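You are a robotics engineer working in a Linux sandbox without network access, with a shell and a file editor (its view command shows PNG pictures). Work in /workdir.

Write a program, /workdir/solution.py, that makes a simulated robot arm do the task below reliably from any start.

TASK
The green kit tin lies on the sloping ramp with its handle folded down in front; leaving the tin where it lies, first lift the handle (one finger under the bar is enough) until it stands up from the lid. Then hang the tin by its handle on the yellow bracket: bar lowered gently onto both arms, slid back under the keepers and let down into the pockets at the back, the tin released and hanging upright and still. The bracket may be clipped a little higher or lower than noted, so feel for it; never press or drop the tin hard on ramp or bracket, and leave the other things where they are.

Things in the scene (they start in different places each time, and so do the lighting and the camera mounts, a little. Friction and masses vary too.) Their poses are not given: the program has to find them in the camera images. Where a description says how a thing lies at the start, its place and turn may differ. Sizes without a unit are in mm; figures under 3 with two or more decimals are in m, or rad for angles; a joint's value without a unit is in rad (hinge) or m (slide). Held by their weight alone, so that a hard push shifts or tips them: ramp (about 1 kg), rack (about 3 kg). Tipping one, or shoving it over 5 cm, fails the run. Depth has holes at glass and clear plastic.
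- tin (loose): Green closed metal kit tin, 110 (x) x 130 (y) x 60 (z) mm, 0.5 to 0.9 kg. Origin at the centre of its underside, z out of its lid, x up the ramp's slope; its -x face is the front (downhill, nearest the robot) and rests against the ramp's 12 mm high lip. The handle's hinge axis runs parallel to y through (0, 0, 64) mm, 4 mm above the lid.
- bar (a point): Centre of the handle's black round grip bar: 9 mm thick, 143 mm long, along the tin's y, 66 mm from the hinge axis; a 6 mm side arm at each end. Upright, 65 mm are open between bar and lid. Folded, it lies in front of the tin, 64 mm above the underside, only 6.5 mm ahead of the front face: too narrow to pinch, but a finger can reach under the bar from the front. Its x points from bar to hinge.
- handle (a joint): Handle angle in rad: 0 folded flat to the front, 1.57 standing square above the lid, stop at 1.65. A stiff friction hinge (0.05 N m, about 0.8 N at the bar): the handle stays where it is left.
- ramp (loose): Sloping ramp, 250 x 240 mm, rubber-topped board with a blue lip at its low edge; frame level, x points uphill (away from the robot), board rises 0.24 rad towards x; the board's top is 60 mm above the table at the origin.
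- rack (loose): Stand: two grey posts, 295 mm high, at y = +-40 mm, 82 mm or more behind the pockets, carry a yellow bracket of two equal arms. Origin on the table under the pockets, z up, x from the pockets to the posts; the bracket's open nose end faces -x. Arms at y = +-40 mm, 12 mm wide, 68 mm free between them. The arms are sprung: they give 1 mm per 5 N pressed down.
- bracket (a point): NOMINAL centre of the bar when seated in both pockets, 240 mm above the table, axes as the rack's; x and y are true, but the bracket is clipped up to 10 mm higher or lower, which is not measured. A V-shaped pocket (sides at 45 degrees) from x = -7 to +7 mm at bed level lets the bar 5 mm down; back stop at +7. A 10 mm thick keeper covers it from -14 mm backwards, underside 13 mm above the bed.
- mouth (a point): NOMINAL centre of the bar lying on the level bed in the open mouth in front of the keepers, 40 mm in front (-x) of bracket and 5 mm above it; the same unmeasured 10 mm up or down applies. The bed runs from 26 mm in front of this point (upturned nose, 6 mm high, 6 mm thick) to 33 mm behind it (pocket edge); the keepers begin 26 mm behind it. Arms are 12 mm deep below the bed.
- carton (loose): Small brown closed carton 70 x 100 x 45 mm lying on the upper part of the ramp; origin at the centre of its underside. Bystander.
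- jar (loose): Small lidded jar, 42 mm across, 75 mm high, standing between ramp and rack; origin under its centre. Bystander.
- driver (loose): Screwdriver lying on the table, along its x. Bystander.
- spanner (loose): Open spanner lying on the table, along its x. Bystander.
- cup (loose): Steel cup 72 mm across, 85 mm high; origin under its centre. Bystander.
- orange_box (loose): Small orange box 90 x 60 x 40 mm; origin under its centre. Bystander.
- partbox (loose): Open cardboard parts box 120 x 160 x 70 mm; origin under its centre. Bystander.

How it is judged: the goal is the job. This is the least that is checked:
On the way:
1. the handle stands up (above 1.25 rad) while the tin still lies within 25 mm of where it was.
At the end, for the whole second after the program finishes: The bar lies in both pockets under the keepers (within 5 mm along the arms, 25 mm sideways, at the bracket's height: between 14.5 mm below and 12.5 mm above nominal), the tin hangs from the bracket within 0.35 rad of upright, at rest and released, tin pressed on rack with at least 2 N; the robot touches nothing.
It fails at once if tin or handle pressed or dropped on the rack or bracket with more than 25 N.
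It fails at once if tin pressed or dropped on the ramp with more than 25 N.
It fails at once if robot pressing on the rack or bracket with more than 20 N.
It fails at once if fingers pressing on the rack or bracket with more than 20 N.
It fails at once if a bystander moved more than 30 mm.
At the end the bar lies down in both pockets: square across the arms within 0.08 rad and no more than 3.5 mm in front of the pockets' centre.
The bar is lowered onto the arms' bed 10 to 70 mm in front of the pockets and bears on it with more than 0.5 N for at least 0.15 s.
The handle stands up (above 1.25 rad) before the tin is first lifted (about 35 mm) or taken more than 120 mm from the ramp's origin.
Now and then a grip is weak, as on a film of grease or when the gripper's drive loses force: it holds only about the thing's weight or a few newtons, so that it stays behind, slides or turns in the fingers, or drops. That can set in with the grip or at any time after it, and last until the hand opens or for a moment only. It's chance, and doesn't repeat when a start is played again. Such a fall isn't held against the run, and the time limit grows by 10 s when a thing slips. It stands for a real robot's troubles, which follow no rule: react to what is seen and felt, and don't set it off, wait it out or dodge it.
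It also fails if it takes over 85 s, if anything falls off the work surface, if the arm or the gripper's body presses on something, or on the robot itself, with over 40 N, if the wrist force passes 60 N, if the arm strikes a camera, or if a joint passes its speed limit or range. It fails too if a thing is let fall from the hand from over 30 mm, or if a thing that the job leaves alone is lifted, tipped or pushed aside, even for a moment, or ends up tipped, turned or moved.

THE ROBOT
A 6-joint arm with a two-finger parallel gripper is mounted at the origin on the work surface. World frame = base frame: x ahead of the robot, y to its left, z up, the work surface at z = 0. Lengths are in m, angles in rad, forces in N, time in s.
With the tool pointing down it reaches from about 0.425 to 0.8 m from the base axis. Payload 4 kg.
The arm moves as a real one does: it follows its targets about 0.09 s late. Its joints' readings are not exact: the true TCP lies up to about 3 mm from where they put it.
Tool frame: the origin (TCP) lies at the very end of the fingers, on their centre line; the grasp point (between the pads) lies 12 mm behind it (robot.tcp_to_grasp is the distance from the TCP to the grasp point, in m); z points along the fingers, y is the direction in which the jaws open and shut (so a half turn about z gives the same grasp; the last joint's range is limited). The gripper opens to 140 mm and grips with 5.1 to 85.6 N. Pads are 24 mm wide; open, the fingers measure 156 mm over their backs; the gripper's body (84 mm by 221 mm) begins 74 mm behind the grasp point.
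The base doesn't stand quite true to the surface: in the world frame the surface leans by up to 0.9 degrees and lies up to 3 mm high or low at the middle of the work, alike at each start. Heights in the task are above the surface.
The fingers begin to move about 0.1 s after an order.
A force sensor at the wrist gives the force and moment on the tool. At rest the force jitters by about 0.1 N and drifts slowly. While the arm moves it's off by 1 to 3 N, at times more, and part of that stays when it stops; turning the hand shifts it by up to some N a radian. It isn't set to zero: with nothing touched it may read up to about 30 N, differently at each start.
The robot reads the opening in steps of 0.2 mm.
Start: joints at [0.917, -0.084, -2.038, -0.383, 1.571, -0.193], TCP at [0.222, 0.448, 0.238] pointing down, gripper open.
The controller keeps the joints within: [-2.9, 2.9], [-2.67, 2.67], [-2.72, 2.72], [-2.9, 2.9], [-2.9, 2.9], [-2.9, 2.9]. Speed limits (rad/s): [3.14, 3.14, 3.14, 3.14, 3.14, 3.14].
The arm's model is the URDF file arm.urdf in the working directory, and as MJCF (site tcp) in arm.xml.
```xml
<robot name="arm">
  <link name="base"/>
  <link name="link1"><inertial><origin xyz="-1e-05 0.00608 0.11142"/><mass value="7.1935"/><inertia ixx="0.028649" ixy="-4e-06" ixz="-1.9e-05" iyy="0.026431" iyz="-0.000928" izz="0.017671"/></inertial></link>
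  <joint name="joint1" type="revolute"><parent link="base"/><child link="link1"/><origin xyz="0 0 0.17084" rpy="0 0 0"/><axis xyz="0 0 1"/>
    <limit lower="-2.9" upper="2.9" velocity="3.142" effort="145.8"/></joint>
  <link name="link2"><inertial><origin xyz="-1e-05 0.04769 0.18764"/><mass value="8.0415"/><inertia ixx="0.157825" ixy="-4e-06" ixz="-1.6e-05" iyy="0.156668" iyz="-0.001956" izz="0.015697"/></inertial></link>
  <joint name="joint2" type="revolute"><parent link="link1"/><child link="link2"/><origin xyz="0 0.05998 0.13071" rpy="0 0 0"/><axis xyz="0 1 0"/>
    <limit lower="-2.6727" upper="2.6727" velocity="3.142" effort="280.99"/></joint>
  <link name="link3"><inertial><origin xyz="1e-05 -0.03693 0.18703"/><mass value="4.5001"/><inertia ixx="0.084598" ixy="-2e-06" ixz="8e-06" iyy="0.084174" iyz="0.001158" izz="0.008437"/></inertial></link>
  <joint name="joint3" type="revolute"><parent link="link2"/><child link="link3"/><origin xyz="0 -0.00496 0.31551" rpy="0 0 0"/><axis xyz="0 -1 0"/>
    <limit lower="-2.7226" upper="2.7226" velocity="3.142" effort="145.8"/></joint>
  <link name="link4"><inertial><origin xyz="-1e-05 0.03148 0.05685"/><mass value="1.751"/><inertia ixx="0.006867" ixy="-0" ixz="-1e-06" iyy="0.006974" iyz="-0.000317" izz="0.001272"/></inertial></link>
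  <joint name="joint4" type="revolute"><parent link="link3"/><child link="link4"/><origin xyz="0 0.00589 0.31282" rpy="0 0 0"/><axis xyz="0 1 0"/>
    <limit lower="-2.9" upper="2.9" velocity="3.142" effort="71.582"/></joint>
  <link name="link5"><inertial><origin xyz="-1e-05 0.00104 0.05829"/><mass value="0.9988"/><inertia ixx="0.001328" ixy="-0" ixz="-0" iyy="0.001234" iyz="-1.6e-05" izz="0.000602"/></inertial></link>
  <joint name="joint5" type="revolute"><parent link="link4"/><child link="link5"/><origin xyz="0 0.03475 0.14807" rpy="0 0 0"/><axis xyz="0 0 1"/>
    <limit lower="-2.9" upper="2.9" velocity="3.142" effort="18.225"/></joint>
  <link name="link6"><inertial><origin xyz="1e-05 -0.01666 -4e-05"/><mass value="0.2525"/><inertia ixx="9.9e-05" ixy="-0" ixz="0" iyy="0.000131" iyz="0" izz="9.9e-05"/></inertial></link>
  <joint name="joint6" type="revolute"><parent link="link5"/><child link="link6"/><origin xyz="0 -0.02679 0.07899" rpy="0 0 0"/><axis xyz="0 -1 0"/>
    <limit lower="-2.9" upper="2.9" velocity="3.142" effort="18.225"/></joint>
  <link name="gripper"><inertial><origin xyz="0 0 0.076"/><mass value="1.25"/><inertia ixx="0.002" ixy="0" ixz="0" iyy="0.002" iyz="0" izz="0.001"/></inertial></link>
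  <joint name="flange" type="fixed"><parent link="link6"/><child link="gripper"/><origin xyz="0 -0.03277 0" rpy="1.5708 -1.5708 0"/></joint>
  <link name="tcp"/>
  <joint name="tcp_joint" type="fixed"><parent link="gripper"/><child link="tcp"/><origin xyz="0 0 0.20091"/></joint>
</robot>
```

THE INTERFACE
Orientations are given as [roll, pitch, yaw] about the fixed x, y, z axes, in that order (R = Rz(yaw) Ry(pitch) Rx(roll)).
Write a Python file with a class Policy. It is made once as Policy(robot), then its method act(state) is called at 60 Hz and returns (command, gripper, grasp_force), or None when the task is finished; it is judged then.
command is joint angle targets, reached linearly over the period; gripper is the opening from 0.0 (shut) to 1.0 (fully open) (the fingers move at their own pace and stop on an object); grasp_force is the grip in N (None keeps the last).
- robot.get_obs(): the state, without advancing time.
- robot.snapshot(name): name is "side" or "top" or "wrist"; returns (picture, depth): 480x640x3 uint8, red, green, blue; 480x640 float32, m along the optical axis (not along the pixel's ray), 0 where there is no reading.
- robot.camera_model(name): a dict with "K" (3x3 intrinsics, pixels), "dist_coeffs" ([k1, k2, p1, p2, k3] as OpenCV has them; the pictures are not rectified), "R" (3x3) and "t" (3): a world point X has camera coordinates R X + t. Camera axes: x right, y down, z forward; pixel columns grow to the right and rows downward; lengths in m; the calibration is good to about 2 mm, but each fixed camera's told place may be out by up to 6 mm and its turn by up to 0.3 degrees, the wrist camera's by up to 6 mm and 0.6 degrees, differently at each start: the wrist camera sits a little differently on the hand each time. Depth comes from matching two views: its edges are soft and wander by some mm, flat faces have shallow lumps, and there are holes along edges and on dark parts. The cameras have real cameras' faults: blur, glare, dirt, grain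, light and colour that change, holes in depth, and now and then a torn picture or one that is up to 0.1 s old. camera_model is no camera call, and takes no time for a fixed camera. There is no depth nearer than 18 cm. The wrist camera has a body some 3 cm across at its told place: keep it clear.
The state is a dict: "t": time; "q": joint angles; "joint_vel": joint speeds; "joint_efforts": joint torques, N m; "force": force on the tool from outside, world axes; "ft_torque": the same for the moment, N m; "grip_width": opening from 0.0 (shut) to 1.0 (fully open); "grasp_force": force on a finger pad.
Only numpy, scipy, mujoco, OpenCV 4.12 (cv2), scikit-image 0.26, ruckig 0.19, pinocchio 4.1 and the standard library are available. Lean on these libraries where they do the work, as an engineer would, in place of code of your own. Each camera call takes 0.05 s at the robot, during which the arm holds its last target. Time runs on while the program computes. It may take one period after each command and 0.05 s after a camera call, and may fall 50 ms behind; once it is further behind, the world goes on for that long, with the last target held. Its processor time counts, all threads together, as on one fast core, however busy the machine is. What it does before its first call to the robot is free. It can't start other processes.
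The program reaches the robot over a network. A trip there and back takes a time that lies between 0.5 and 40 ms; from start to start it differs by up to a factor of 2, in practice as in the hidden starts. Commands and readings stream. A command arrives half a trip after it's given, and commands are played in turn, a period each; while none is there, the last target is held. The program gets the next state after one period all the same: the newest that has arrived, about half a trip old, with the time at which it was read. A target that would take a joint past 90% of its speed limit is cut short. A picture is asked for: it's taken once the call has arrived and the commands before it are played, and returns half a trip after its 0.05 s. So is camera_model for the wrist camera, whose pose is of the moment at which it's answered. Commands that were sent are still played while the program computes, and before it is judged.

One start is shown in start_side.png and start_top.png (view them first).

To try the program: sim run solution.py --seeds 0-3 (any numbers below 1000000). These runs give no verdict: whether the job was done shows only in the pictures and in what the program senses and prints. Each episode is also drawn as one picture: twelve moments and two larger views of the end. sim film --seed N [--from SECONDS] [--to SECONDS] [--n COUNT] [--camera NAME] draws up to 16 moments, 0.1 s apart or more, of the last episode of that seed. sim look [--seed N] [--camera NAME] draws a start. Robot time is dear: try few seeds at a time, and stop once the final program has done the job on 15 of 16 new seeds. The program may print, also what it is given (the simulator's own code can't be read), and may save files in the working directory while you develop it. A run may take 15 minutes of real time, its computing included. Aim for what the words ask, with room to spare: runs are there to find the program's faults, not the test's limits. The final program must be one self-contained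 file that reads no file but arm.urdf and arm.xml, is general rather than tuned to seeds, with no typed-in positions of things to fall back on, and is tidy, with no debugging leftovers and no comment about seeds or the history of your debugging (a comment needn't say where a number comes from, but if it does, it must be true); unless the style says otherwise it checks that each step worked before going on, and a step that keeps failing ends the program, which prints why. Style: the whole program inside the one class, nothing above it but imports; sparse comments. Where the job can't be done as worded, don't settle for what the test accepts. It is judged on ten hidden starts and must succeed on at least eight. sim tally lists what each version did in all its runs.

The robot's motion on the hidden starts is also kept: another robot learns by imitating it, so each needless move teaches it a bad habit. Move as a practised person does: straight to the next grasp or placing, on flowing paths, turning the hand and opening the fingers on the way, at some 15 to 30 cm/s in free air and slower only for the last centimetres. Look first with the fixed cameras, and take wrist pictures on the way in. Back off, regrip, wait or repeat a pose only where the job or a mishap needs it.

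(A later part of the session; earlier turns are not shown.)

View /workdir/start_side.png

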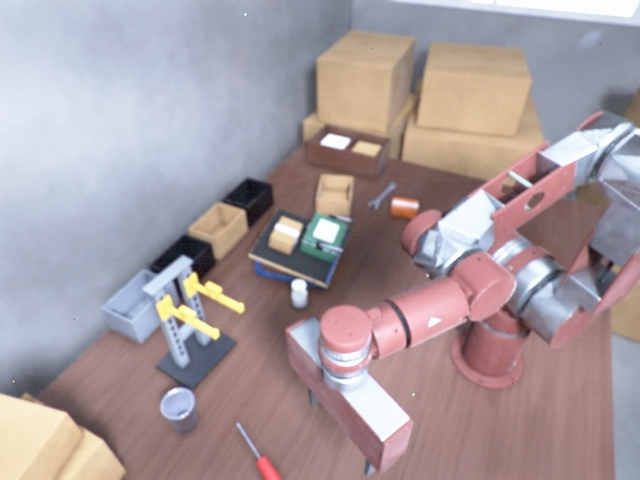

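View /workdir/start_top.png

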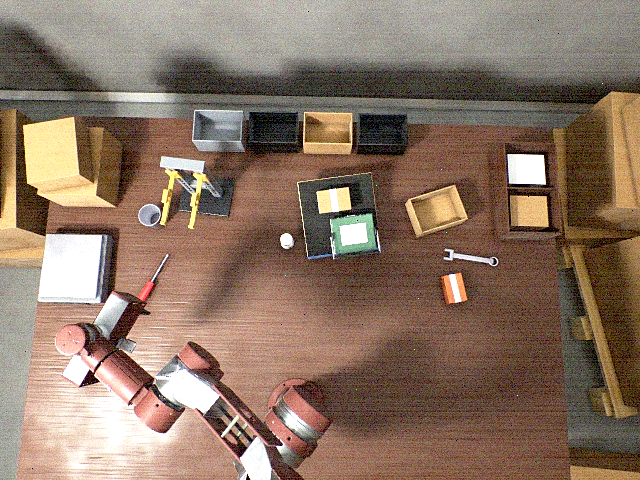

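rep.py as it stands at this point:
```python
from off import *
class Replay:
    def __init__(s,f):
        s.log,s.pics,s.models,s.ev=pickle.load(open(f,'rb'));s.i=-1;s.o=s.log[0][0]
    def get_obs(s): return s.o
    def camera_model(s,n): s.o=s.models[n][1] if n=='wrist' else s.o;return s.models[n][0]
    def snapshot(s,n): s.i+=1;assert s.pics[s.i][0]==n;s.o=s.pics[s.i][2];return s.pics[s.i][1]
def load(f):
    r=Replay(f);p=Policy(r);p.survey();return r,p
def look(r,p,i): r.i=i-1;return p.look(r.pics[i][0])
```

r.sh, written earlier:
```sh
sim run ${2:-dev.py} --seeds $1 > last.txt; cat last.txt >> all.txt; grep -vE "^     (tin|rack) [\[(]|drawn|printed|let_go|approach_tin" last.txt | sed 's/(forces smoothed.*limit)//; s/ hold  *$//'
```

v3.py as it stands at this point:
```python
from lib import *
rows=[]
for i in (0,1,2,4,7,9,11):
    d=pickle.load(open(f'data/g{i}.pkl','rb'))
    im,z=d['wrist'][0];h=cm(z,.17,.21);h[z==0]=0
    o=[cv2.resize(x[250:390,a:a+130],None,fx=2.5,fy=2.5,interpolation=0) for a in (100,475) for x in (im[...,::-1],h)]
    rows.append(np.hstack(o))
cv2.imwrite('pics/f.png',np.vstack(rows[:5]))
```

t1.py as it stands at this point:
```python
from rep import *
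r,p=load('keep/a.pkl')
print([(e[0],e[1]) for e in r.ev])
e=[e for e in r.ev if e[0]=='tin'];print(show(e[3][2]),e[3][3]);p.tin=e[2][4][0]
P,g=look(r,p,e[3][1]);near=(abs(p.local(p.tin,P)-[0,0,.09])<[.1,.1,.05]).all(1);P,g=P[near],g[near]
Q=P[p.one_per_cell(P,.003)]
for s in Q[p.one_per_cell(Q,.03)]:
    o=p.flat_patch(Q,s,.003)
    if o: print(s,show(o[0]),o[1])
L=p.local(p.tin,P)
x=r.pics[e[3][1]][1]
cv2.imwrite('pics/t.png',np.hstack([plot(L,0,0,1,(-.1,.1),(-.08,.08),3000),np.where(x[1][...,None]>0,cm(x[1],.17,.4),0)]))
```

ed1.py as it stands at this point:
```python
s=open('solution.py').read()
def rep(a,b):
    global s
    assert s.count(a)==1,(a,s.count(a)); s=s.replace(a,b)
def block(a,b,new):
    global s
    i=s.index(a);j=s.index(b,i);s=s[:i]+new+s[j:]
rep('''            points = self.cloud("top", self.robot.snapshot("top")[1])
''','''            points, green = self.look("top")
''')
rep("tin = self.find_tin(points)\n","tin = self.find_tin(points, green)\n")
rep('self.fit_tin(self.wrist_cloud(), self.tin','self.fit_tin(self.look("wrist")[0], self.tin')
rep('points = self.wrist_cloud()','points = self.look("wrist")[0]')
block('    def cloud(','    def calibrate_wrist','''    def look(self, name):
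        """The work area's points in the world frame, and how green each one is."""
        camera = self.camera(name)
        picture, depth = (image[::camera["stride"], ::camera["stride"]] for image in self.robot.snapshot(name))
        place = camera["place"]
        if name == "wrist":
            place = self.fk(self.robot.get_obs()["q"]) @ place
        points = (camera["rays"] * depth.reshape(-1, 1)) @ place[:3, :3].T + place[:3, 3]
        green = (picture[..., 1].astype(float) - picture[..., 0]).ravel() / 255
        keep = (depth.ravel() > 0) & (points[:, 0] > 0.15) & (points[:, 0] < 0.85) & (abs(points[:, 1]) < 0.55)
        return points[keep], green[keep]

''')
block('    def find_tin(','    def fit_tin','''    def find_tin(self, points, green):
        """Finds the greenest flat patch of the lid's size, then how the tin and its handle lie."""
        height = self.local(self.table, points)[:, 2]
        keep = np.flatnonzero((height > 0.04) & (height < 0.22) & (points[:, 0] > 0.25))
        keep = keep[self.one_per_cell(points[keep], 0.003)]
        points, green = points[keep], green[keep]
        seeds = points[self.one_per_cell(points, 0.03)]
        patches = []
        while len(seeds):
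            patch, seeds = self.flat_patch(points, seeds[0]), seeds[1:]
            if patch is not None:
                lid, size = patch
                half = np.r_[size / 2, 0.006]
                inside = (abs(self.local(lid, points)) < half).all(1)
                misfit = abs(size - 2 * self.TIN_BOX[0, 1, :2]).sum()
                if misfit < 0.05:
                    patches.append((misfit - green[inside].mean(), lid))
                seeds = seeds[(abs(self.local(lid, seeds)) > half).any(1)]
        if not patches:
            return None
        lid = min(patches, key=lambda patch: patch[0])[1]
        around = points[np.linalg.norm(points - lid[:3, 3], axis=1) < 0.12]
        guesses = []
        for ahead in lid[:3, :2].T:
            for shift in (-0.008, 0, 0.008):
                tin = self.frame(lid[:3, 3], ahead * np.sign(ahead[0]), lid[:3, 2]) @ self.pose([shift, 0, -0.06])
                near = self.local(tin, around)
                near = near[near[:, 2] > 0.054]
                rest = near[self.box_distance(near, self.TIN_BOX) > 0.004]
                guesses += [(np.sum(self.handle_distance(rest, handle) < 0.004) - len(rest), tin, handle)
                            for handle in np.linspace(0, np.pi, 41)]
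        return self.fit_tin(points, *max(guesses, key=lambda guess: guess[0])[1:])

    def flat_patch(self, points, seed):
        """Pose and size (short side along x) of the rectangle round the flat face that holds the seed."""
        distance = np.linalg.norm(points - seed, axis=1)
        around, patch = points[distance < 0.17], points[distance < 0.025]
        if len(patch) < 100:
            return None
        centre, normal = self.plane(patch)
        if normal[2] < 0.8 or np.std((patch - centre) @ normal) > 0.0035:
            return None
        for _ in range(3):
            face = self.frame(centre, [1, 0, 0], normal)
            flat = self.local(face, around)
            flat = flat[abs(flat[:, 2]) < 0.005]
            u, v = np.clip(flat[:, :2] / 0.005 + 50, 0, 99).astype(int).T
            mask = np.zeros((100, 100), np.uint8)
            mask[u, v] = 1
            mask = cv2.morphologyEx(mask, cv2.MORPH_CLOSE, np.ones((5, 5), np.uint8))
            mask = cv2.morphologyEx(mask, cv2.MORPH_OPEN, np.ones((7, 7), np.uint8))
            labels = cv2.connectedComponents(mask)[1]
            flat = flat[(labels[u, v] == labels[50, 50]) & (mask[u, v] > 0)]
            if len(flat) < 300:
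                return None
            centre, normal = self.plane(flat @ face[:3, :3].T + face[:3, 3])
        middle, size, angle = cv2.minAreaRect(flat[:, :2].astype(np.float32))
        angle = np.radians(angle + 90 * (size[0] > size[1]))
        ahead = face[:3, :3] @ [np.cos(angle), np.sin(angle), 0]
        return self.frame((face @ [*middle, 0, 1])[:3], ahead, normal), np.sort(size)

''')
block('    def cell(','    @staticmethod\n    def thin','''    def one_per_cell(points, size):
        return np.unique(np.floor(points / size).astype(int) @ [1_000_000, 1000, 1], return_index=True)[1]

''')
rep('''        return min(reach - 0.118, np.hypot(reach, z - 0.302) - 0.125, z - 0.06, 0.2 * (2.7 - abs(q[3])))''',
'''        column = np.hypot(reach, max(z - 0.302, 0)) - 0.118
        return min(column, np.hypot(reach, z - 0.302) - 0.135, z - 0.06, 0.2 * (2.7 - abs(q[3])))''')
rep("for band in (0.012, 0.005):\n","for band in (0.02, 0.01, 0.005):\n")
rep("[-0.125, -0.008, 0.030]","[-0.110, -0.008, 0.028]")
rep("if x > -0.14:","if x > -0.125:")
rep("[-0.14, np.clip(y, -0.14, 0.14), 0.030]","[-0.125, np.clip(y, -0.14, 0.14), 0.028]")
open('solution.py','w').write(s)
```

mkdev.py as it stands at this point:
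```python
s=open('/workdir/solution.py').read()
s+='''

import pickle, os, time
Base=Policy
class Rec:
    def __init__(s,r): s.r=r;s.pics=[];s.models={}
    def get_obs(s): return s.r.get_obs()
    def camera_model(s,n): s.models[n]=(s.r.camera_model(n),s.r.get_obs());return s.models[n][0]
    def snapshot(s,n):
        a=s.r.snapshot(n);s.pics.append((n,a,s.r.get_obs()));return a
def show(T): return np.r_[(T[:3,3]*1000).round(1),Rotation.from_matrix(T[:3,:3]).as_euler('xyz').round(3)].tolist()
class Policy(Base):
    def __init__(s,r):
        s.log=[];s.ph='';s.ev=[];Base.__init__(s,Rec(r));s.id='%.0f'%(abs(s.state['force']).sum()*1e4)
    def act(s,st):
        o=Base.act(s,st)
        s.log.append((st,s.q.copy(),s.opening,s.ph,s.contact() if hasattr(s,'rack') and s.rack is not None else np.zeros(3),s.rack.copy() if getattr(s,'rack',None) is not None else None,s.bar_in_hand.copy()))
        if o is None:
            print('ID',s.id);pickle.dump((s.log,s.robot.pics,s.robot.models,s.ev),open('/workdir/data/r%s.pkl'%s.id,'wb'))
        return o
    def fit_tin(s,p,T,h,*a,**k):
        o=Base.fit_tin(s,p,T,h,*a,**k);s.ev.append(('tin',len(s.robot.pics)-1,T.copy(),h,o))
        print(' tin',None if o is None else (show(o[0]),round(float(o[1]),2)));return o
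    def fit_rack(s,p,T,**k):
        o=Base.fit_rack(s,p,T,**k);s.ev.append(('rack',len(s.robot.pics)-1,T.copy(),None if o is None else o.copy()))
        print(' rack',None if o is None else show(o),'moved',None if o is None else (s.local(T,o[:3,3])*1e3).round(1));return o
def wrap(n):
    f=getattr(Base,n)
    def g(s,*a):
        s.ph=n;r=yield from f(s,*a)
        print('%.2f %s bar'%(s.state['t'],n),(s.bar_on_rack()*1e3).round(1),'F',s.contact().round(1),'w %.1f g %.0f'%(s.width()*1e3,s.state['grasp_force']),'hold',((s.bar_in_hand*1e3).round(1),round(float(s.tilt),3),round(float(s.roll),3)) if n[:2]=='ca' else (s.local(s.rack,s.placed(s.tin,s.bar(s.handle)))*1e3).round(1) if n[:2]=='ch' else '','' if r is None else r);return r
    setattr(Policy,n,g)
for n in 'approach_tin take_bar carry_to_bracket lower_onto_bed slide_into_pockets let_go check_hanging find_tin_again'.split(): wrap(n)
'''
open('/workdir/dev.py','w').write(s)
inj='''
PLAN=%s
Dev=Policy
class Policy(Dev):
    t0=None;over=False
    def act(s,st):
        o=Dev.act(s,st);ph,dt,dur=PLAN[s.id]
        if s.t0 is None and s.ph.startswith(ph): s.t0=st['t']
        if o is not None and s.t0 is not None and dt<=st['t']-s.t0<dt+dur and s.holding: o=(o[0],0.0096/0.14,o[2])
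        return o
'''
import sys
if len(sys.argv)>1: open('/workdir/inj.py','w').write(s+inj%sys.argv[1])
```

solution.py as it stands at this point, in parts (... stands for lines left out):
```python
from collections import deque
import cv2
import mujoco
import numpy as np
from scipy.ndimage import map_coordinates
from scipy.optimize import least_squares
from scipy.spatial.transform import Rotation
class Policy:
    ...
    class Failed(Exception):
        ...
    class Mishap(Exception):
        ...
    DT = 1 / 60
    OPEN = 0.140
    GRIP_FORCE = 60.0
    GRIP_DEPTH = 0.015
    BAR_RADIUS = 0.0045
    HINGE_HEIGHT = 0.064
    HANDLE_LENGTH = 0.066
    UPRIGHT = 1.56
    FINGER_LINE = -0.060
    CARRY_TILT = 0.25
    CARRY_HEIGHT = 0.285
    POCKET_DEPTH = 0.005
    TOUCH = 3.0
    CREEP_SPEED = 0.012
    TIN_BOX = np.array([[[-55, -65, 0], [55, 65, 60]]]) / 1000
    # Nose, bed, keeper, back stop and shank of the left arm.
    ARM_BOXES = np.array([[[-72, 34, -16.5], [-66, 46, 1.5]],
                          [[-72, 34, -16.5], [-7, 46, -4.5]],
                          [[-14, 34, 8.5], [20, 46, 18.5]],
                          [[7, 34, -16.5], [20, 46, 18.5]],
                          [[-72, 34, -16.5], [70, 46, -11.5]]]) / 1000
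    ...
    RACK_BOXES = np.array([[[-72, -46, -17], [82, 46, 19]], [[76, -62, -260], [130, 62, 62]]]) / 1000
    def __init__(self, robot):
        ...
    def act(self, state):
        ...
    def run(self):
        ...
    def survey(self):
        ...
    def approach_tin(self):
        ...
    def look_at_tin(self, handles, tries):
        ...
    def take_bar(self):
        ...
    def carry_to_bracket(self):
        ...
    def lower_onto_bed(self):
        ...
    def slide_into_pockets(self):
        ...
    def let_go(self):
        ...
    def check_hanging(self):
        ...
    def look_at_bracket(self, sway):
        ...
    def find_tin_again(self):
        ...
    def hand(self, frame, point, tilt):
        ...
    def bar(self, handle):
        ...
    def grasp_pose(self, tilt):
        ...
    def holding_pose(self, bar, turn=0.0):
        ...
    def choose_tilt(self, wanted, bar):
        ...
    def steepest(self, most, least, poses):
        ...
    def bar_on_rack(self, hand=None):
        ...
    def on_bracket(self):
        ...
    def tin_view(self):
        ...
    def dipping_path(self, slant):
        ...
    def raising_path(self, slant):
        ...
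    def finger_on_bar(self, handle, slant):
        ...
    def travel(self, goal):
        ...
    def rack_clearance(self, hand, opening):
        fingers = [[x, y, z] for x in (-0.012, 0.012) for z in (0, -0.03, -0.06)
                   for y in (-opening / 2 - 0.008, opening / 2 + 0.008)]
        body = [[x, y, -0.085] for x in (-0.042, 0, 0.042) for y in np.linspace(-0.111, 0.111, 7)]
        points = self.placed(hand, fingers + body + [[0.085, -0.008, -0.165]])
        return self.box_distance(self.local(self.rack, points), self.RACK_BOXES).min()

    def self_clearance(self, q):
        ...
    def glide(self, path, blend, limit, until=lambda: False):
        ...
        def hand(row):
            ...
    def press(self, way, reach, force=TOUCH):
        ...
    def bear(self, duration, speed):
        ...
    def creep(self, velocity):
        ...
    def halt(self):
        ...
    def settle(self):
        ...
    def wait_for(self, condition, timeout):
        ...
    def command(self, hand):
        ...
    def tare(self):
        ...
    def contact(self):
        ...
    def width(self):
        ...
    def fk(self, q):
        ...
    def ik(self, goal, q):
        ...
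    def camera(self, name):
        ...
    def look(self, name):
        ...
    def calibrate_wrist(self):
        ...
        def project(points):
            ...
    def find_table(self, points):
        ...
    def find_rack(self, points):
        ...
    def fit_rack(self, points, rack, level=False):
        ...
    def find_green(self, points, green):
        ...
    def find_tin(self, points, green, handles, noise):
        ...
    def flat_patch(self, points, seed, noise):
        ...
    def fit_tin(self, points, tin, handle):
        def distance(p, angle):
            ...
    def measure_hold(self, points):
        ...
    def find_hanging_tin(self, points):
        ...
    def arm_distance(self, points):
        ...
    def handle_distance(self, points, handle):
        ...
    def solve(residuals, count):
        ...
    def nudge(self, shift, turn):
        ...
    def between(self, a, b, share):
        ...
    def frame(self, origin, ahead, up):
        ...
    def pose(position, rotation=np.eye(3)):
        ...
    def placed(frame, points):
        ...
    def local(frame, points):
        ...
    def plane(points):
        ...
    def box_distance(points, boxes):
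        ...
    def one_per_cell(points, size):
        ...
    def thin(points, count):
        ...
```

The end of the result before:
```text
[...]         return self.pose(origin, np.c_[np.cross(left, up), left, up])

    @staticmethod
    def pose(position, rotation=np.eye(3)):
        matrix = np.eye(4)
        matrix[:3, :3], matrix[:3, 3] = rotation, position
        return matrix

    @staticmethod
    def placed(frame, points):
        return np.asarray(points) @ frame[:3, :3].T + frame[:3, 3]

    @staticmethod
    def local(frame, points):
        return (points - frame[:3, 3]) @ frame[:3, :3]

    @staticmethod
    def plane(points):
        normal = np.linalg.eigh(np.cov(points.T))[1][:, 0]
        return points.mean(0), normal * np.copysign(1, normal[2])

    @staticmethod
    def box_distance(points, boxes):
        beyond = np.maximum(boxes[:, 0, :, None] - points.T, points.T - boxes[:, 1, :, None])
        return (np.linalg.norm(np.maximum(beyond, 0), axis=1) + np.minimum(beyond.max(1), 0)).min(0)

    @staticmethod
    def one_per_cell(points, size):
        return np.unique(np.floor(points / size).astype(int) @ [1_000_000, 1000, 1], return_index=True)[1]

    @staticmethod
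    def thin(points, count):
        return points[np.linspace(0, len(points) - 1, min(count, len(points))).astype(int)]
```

```bash
cd /workdir; cat > t3.py <<'E'
from rep import *
import glob
def cmp(a,b,tag):
    za,zb=a[1],b[1];k=(za>0)&(zb>0)
    dz=((abs(za-zb)>.02)&k).mean(1);di=abs(cv2.blur(a[0].astype('f4'),(5,5))-cv2.blur(b[0].astype('f4'),(5,5))).mean(2);di=(di>di.mean()+25).mean(1)
    m=(np.convolve(dz,np.ones(20)/20,'valid').max(),np.convolve(di,np.ones(20)/20,'valid').max())
    if m[0]>.06 or m[1]>.04: print(tag,np.round(m,3));return 1
n=0;out=[]
for i in range(12):
    d=pickle.load(open(f'data/g{i}.pkl','rb'))
    for c in('top','side','wrist'):
        n+=1
        if cmp(*d[c],(i,c)): out.append(d[c])
for f in glob.glob('data/r*.pkl')+['keep/c.pkl']:
    try: pics=pickle.load(open(f,'rb'))[1]
    except Exception: continue
    n+=1
    if len(pics)>5 and cmp(pics[-1][1],pics[-2][1],f): out.append([pics[-1][1],pics[-2][1]])
print(n)
if out: cv2.imwrite('pics/t.png',cv2.resize(np.vstack([np.hstack([x[0][...,::-1] for x in o]+[cm(x[1],x[1][x[1]>0].min(),np.percentile(x[1],90)) for x in o]) for o in out[:4]]),None,fx=.6,fy=.6))
E
python t3.py; python - <<'E'
exec(open('/workdir/ed1.py').read().split("rep('''")[0].replace("'solution.py'","'/workdir/solution.py'"))
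rep('''        body = [[x, y, -0.085] for x in (-0.042, 0, 0.042) for y in np.linspace(-0.111, 0.111, 7)]
''','''        body = [[x, y, z] for x in (-0.042, 0.042) for y in np.linspace(-0.111, 0.111, 12)
                for z in (-0.085, -0.11, -0.14, -0.18)]
''')
rep('''    UPRIGHT = 1.56
    FINGER_LINE = -0.060
''','''    UPRIGHT = 1.56
    FINGER_LINE = -0.060  # where the fingertip runs up, just clear of the tin's front
''')
rep("TOUCH = 3.0\n","TOUCH = 3.0  # N\n")
open('/workdir/solution.py','w').write(s)
E
sed -n 328,512p solution.py
```

```text
(0, 'top') [0.096 0.012]
(0, 'side') [0.189 0.003]
(1, 'top') [0.112 0.   ]
(1, 'side') [0.195 0.   ]
(2, 'top') [0.085 0.001]
(2, 'side') [0.141 0.001]
(3, 'top') [0.083 0.001]
(3, 'side') [0.169 0.005]
(4, 'top') [0.103 0.   ]
(4, 'side') [0.231 0.017]
(5, 'top') [0.095 0.   ]
(5, 'side') [0.184 0.027]
(6, 'top') [0.092 0.   ]
(6, 'side') [0.189 0.003]
(7, 'side') [0.134 0.037]
(8, 'side') [0.148 0.01 ]
(9, 'top') [0.106 0.001]
(9, 'side') [0.193 0.007]
(10, 'top') [0.093 0.002]
(10, 'side') [0.215 0.445]
(11, 'top') [0.086 0.593]
(11, 'side') [0.16 0.79]
data/r115965.pkl [0.007 0.077]
48
    def tin_view(self):
        point, most = ([-0.012, -0.008, 0.135], 0.32) if self.handle < 0.5 else ([-0.012, -0.008, 0.18], 0.16)
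        return self.hand(self.tin, point, self.steepest(most, -0.1, lambda tilt: [self.hand(self.tin, point, tilt)]))

    def dipping_path(self, slant):
        """The near finger goes down past the bar and under it; the far one stays above the lid."""
        if self.handle > 0.5:
            hand, opening = self.finger_on_bar(self.handle, slant)
            wider = min(self.OPEN, opening + 0.016)
            hand = hand @ self.pose([0, (wider - opening) / 2 - 0.008, 0])
            return [(hand @ self.pose([0, 0, -0.03]), wider, 0.16), (hand, wider, 0.08)]
        x, _, z = self.bar(max(self.handle, 0.0))
        low = np.clip(z - (self.FINGER_LINE - x + 0.011) / np.tan(slant), 0.022, z - 0.02)
        high = z + 0.004
        line = min(self.FINGER_LINE, x - 0.009 + (z - low) * np.tan(slant))
        tips = [([line - 0.004 - (high - low) * np.tan(slant), 0, high], 0.16), ([line, 0, low], 0.10)]
        across = self.pose([0, self.OPEN / 2, 0])
        return [(self.hand(self.tin, tip, slant) @ across, self.OPEN, speed) for tip, speed in tips]

    def raising_path(self, slant):
        """The near finger runs up the tin's front, then along the bar's arc while the jaws close."""
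        handles = np.linspace(max(self.handle, 0.0) + 0.1, self.UPRIGHT, 20)
        return [(*self.finger_on_bar(handle, slant), 0.08) for handle in handles]

    def finger_on_bar(self, handle, slant):
        """Hand and opening that put the near pad against the bar at a handle angle."""
        tilt = np.interp(handle, [0.6, self.UPRIGHT], [slant, self.tilt])
        # Drawing the pad outward at first makes its friction help the bar up.
        depth = np.interp(handle, [0.3, 1.0, self.UPRIGHT], [0.018, 0.011, self.GRIP_DEPTH])
        bar = self.bar(handle)
        if handle < 0.5:
            depth = np.clip((self.FINGER_LINE - bar[0] + self.BAR_RADIUS * np.cos(tilt)) / np.sin(tilt), depth, 0.04)
        tip = self.hand(self.tin, bar, tilt) @ self.pose([0, -self.BAR_RADIUS, depth])
        opening = min(self.OPEN, 2 * self.local(tip, self.grasp_pose(self.tilt)[:3, 3])[1])
        return tip @ self.pose([0, opening / 2, 0]), opening

    def travel(self, goal):
        """Swings round the base to the goal, arching over the rack no higher than needed."""
        start, ends = self.target, np.array([self.target[:3, 3], goal[:3, 3]])
        radius, bearing = np.hypot(ends[:, 0], ends[:, 1]), np.arctan2(ends[:, 1], ends[:, 0])
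        for arch in np.arange(0, 0.25, 0.02):
            path = []
            for s in np.linspace(0, 1, 17)[1:]:
                p = self.between(start, goal, s)
                r, a = np.interp(s, [0, 1], radius), np.interp(s, [0, 1], bearing)
                p[:3, 3] = r * np.cos(a), r * np.sin(a), p[2, 3] + arch * 4 * s * (1 - s)
                path.append(p)
            room = [self.rack_clearance(p, self.OPEN) for p in path]
            if min(room) >= min(0.035, 0.8 * room[0], 0.8 * room[-1]):
                break
        else:
            raise self.Failed("there is no clear way past the rack")
        openings = np.linspace(self.opening, self.OPEN, len(path))
        yield from self.glide([(p, w, 0.29) for p, w in zip(path, openings)], blend=0.5, limit=18.0)

    def rack_clearance(self, hand, opening):
        fingers = [[x, y, z] for x in (-0.012, 0.012) for z in (0, -0.03, -0.06)
                   for y in (-opening / 2 - 0.008, opening / 2 + 0.008)]
        body = [[x, y, z] for x in (-0.042, 0.042) for y in np.linspace(-0.111, 0.111, 12)
                for z in (-0.085, -0.11, -0.14, -0.18)]
        points = self.placed(hand, fingers + body + [[0.085, -0.008, -0.165]])
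        return self.box_distance(self.local(self.rack, points), self.RACK_BOXES).min()

    def self_clearance(self, q):
        """Room between joint 4's housing and the base's column, the shoulder and the table."""
        self.fk(q)
        x, y, z = self.data.body("link4").xpos
        reach = x * np.cos(q[0]) + y * np.sin(q[0])
        column = np.hypot(reach, max(z - 0.302, 0)) - 0.118
        return min(column, np.hypot(reach, z - 0.302) - 0.15, z - 0.06, 0.2 * (2.7 - abs(q[3])))

    # ---- Motion ----

    def glide(self, path, blend, limit, until=lambda: False):
        """Follows (pose, opening, speed) waypoints, corners and changes of speed smoothed over `blend` s."""
        base, q = self.target[:3, :3], self.q
        rows, times = [np.r_[self.target[:3, 3], 0, 0, 0, self.opening]], [0.0]

        def hand(row):
            return self.pose(row[:3], Rotation.from_rotvec(row[3:6]).as_matrix() @ base)

        for p, opening, speed in path:
            end = np.r_[p[:3, 3], Rotation.from_matrix(p[:3, :3] @ base.T).as_rotvec(), opening]
            for row in np.linspace(rows[-1], end, 2 + int(np.linalg.norm((end - rows[-1])[:3]) / 0.04))[1:]:
                step, last, q = row - rows[-1], q, self.ik(hand(row), q)
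                rows.append(row)
                times.append(times[-1] + max(np.linalg.norm(step[:3]) / speed, np.linalg.norm(step[3:6]) / 0.8,
                                             abs(step[6]) / 0.16, abs(q - last).max() / 1.7, 1e-3))
        window = np.hanning(round(blend / self.DT) + 2)[1:-1]
        clock = np.arange(2 - len(window), times[-1] / self.DT + len(window)) * self.DT
        track = [np.convolve(np.interp(clock, times, c), window / window.sum(), "valid") for c in np.transpose(rows)]
        # The fingers lag more than the arm, so they are ordered earlier.
        track[6] = np.pad(track[6], (0, 4), "edge")[4:]
        for row in np.transpose(track):
            if np.linalg.norm(self.contact()) > limit:
                self.halt()
                raise self.Mishap("the hand met something in its way")
            if until():
                return self.halt()
            self.opening = row[6]
            yield self.command(hand(row))

    def press(self, way, reach, force=TOUCH):
        """Creeps along a direction of the rack until the arms bear `force`."""
        velocity = self.CREEP_SPEED * np.array(way) / np.linalg.norm(way)
        for _ in range(round(reach / self.CREEP_SPEED / self.DT)):
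            if self.contact()[2] > force or self.contact()[0] * way[0] < -8.0:
                return self.halt()
            yield self.creep(velocity)

    def bear(self, duration, speed):
        """Moves along the arms while they keep bearing a light load."""
        for _ in range(round(duration / self.DT)):
            rise = 0.0005 * (self.contact()[2] - self.TOUCH - 0.5)
            if self.bar_on_rack(self.target)[2] > 0.001:
                rise = min(rise, 0.0)
            yield self.creep(np.array([speed, 0, rise]))

    def creep(self, velocity):
        self.command(self.pose(self.rack[:3, :3] @ velocity * self.DT) @ self.target)

    def halt(self):
        """Takes back most of the lead that the target has over the arm."""
        self.command(self.between(self.target, self.fk(self.state["q"]), 0.7))
        self.velocity = np.zeros(3)

    def settle(self):
        yield from self.wait_for(lambda: abs(self.state["q"] - self.q).max() < 0.002, 0.25)

    def wait_for(self, condition, timeout):
        for _ in range(round(timeout / self.DT)):
            if condition():
                return True
            yield
        return False

    def command(self, hand):
        q = self.ik(hand, self.q)
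        if np.linalg.norm(self.fk(q)[:3, 3] - hand[:3, 3]) > 0.002:
            raise self.Failed("the arm cannot reach that far")
        self.velocity = (hand[:3, 3] - self.target[:3, 3]) @ self.rack[:3, :3] / self.DT
        self.q, self.target = q, hand

    def tare(self):
        self.rest_force = np.mean(self.forces, axis=0)

    def contact(self):
        """Force on the hand since it was last known to be free, along the rack's axes."""
        return (self.state["force"] - self.rest_force) @ self.rack[:3, :3]

    def width(self):
        return self.state["grip_width"] * self.OPEN

    def fk(self, q):
        self.data.qpos[:] = q
        mujoco.mj_kinematics(self.model, self.data)
        return self.pose(self.data.site_xpos[0], self.data.site_xmat[0].reshape(3, 3))

    def ik(self, goal, q):
        jacobian, limits = np.zeros((6, 6)), self.model.jnt_range * 0.99
        for _ in range(40):
            now = self.fk(q)
            error = np.r_[goal[:3, 3] - now[:3, 3], Rotation.from_matrix(goal[:3, :3] @ now[:3, :3].T).as_rotvec()]
            if abs(error).max() < 1e-5:
                break
            mujoco.mj_comPos(self.model, self.data)
            mujoco.mj_jacSite(self.model, self.data, jacobian[:3], jacobian[3:], 0)
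            step = np.linalg.solve(jacobian.T @ jacobian + 1e-5 * np.eye(6), jacobian.T @ error)
            q = np.clip(q + step * min(1, 0.3 / abs(step).max()), *limits.T)
        return q

    # ---- Seeing ----

    def camera(self, name):
        """Lens, pixel rays and pose of a camera; the wrist camera's pose is in the hand's frame."""
        if name not in self.cameras:
            told = self.robot.camera_model(name)
            place = np.linalg.inv(self.pose(told["t"], told["R"]))
            if name == "wrist":
                place = np.linalg.inv(self.fk(self.robot.get_obs()["q"])) @ place
            stride = 2 if name == "wrist" else 1
            v, u = np.mgrid[:480:stride, :640:stride].astype(np.float32)
            rays = cv2.undistortPoints(np.dstack([u, v]).reshape(-1, 1, 2), told["K"], told["dist_coeffs"])[:, 0]
            self.cameras[name] = dict(told, place=place, stride=stride, rays=np.c_[rays, np.ones(len(rays))])
        return self.cameras[name]
```

```bash
cd /workdir; cat > mont.py <<'E'
import re,cv2,numpy as np
o=[]
for sd,f in re.findall(r'seed (\d+) drawn, picture: (\S+)',open('last.txt').read()):
    im=cv2.imread(f)[675:];im=cv2.resize(np.hstack([im[90:400,100:560],im[90:400,680:1120]]),None,fx=.8,fy=.8);cv2.putText(im,sd,(5,25),0,.8,(0,255,255),2);o.append(im)
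o+=[o[0]*0]*(len(o)%2)
cv2.imwrite('pics/m.png',np.vstack([np.hstack(o[i:i+2]) for i in range(0,len(o),2)]))
E
sh r.sh 100-107 solution.py; python mont.py
```

View /workdir/pics/m.png

```text
seed 100: ran (13.87 s, 0.41 s of it while the program computed)
  peaks : {'wrist_N': 8.02, 'joint_speed': 0.53}
    The tin hangs in the pockets.
seed 101: ran (15.67 s, 0.53 s of it while the program computed)
  peaks : {'wrist_N': 8.15, 'joint_speed': 0.53}
    The tin hangs in the pockets.
seed 102: ran (14.36 s, 0.39 s of it while the program computed)
  peaks : {'wrist_N': 9.13, 'joint_speed': 0.54}
    The tin hangs in the pockets.
seed 103: ran (16.69 s, 0.41 s of it while the program computed)
  peaks : {'wrist_N': 10.1, 'joint_speed': 0.52}
    The tin hangs in the pockets.
seed 104: ran (14.36 s, 0.43 s of it while the program computed)
  peaks : {'wrist_N': 7.44, 'joint_speed': 0.53}
    The tin hangs in the pockets.
seed 105: ran (14.68 s, 0.4 s of it while the program computed)
  peaks : {'wrist_N': 8.11, 'joint_speed': 0.53}
    The tin hangs in the pockets.
seed 106: ran (15.12 s, 0.36 s of it while the program computed)
  peaks : {'wrist_N': 7.87, 'joint_speed': 0.52}
    The tin hangs in the pockets.
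seed 107: ran (14.64 s, 0.41 s of it while the program computed)
  peaks : {'wrist_N': 7.67, 'joint_speed': 0.54}
    The tin hangs in the pockets.
8 run
```

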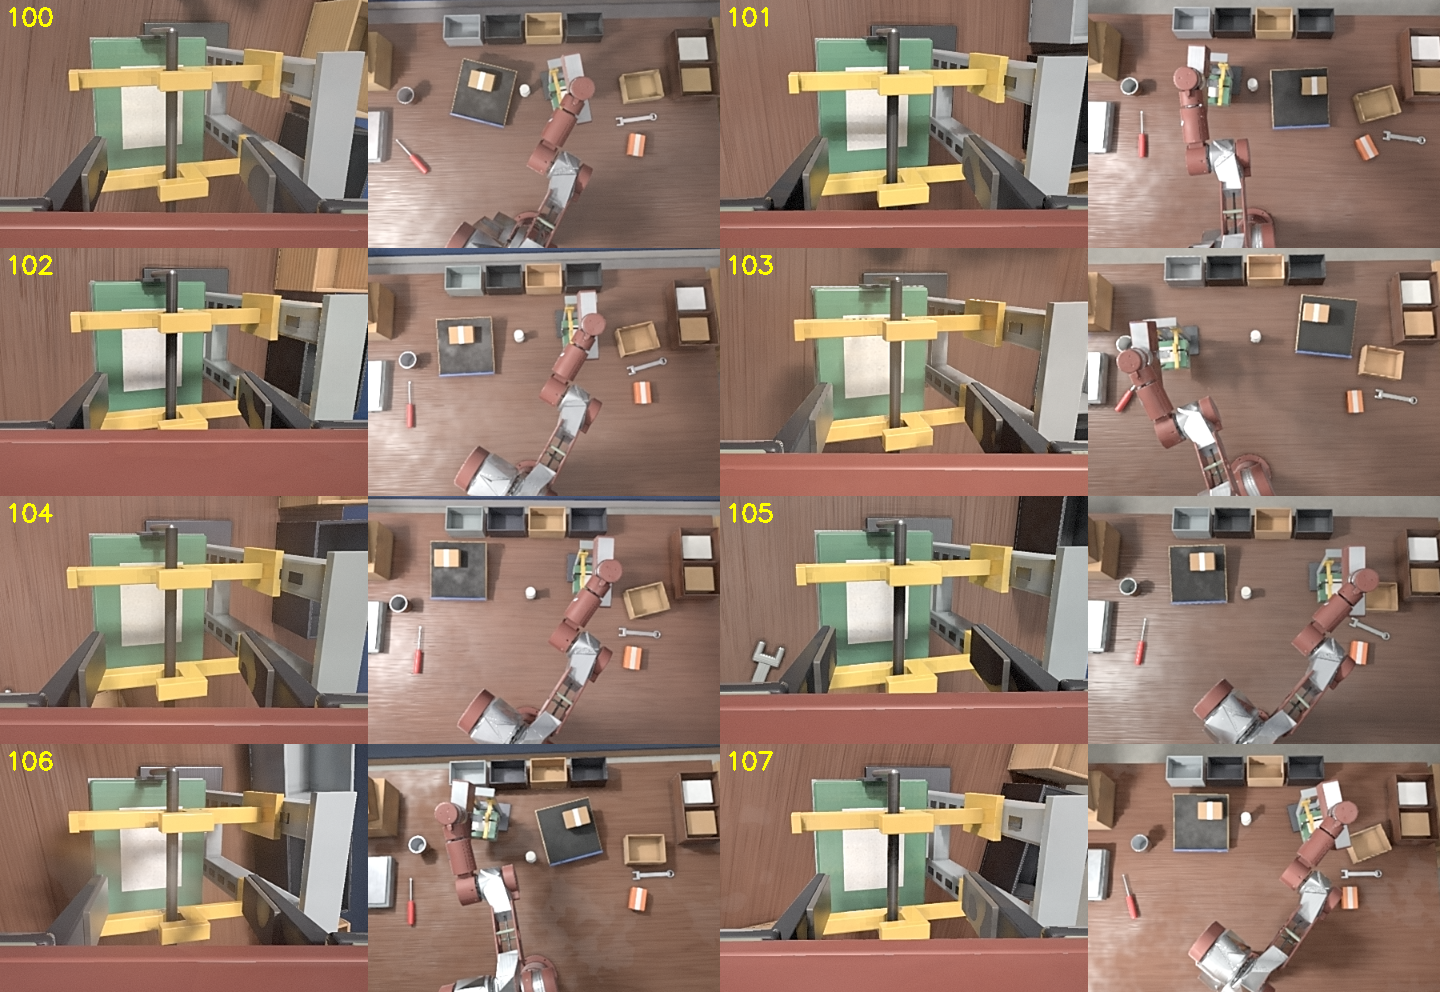

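```bash
cd /workdir; sh r.sh 108-115 solution.py; python mont.py
```

View /workdir/pics/m.png

```text
seed 108: ran (14.4 s, 0.39 s of it while the program computed)
  peaks : {'wrist_N': 7.53, 'joint_speed': 0.54}
    The tin hangs in the pockets.
seed 109: ran (16.14 s, 0.47 s of it while the program computed)
  peaks : {'wrist_N': 6.79, 'joint_speed': 0.54}
    The tin hangs in the pockets.
seed 110: ran (15.68 s, 0.43 s of it while the program computed)
  peaks : {'wrist_N': 8.0, 'joint_speed': 0.53}
    The tin hangs in the pockets.
seed 111: ran (14.15 s, 0.37 s of it while the program computed)
  peaks : {'wrist_N': 9.76, 'joint_speed': 0.54}
    The tin hangs in the pockets.
seed 112: ran (14.22 s, 0.4 s of it while the program computed)
  peaks : {'wrist_N': 10.0, 'joint_speed': 0.54}
    The tin hangs in the pockets.
seed 113: ran (13.92 s, 0.53 s of it while the program computed)
  peaks : {'wrist_N': 8.24, 'joint_speed': 0.54}
    The tin hangs in the pockets.
seed 114: ran (15.67 s, 0.39 s of it while the program computed)
  peaks : {'wrist_N': 7.27, 'joint_speed': 0.51}
    The tin hangs in the pockets.
seed 115: ran (16.64 s, 0.56 s of it while the program computed)
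  peaks : {'wrist_N': 9.36, 'joint_speed': 0.5}
    The tin hangs in the pockets.
8 run
```

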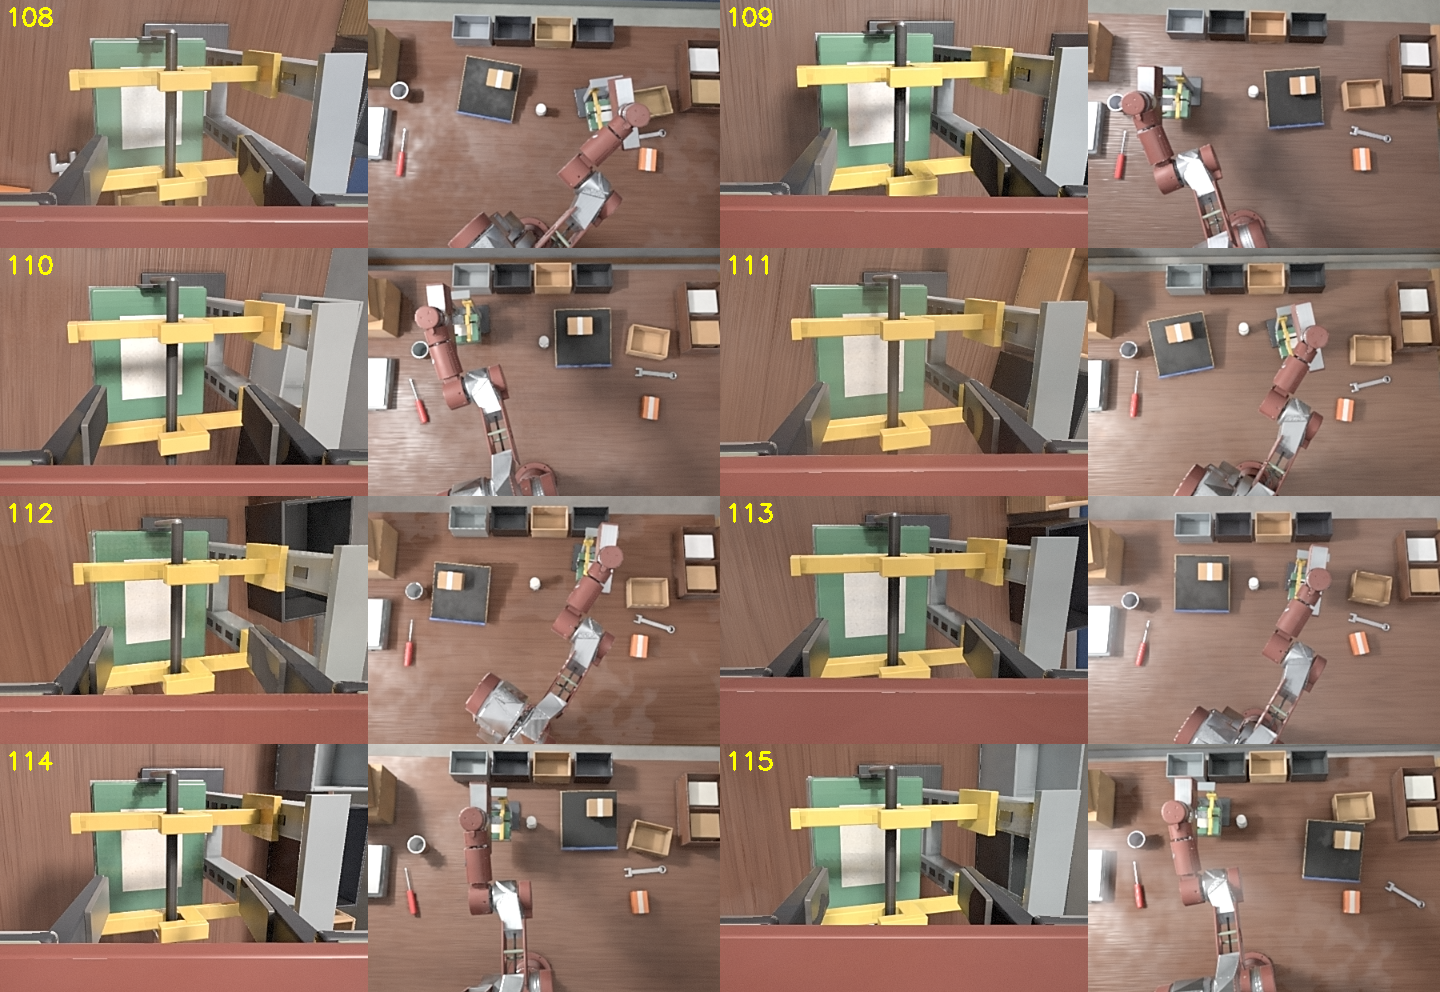

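```bash
cd /workdir; sim film --seed 115 --n 12 --camera top; sim tally | tail -30; mkdir -p dev; mv ed*.py t[123].py v*.py off*.py rep.py lg.py an.py lib.py mont.py mkdev.py dev.py inj.py grab.py explore.py r.sh *.txt keep data dev/; rm -rf __pycache__; ls; grep -n "open(\|seed [0-9]" solution.py
```

```text
picture: /workdir/pics/part_3_115.png
version 1, grab.py: 12 runs, on seeds 0-11; peak wrist force 0 N, highest fall 0 mm, largest shift of a thing to be left alone 0 mm
version 2, explore.py: 2 runs, on seeds 0-1; peak wrist force 21 N, highest fall 0 mm, largest shift of a thing to be left alone 0 mm
version 3, dev.py: 1 runs, on seeds 0; peak wrist force 8 N, highest fall 0 mm, largest shift of a thing to be left alone 0 mm
version 4, dev.py: 3 runs, on seeds 1-3; peak wrist force 9 N, highest fall 0 mm, largest shift of a thing to be left alone 0 mm
version 5, dev.py: 8 runs, on seeds 4-11; peak wrist force 10 N, highest fall 0 mm, largest shift of a thing to be left alone 0 mm
version 6, inj.py: 4 runs, on seeds 4-7; peak wrist force 9 N, highest fall 96 mm, largest shift of a thing to be left alone 1 mm
version 7, inj.py: 4 runs, on seeds 4-7; peak wrist force 10 N, highest fall 107 mm, largest shift of a thing to be left alone 1 mm
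version 8, solution.py as it stands: 16 runs, on seeds 100-115; peak wrist force 10 N, highest fall 0 mm, largest shift of a thing to be left alone 1 mm
arm.urdf
arm.xml
dev
pics
solution.py
start_side.png
start_top.png
```

View /workdir/pics/part_3_115.png

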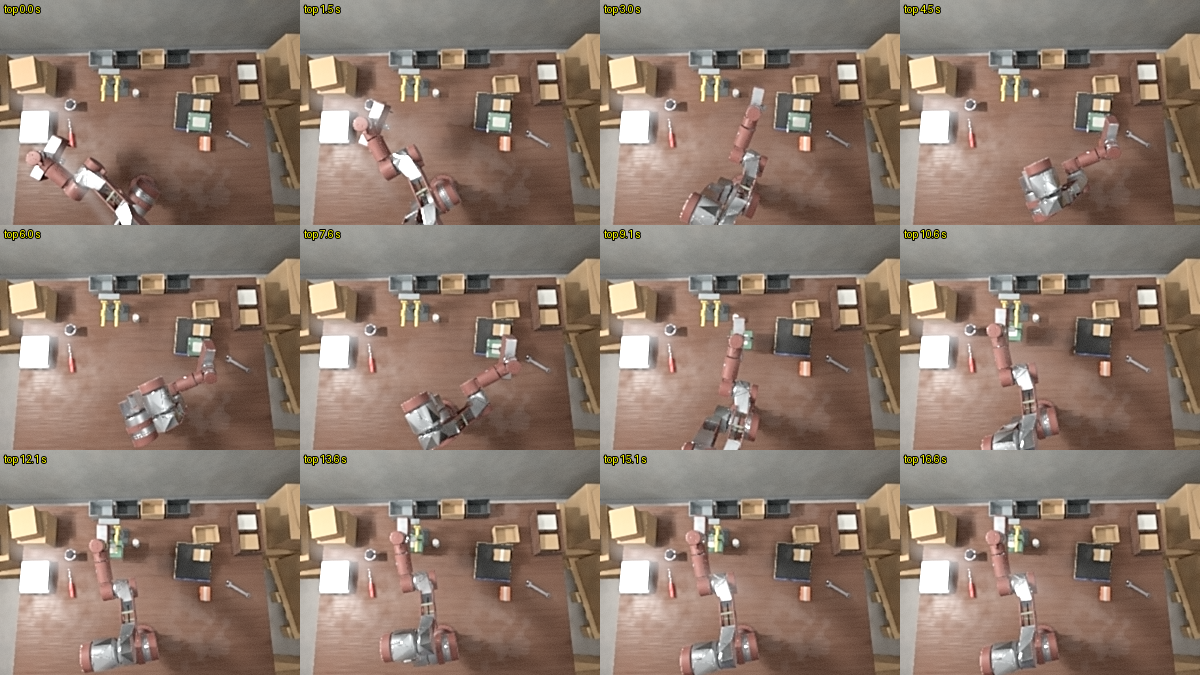

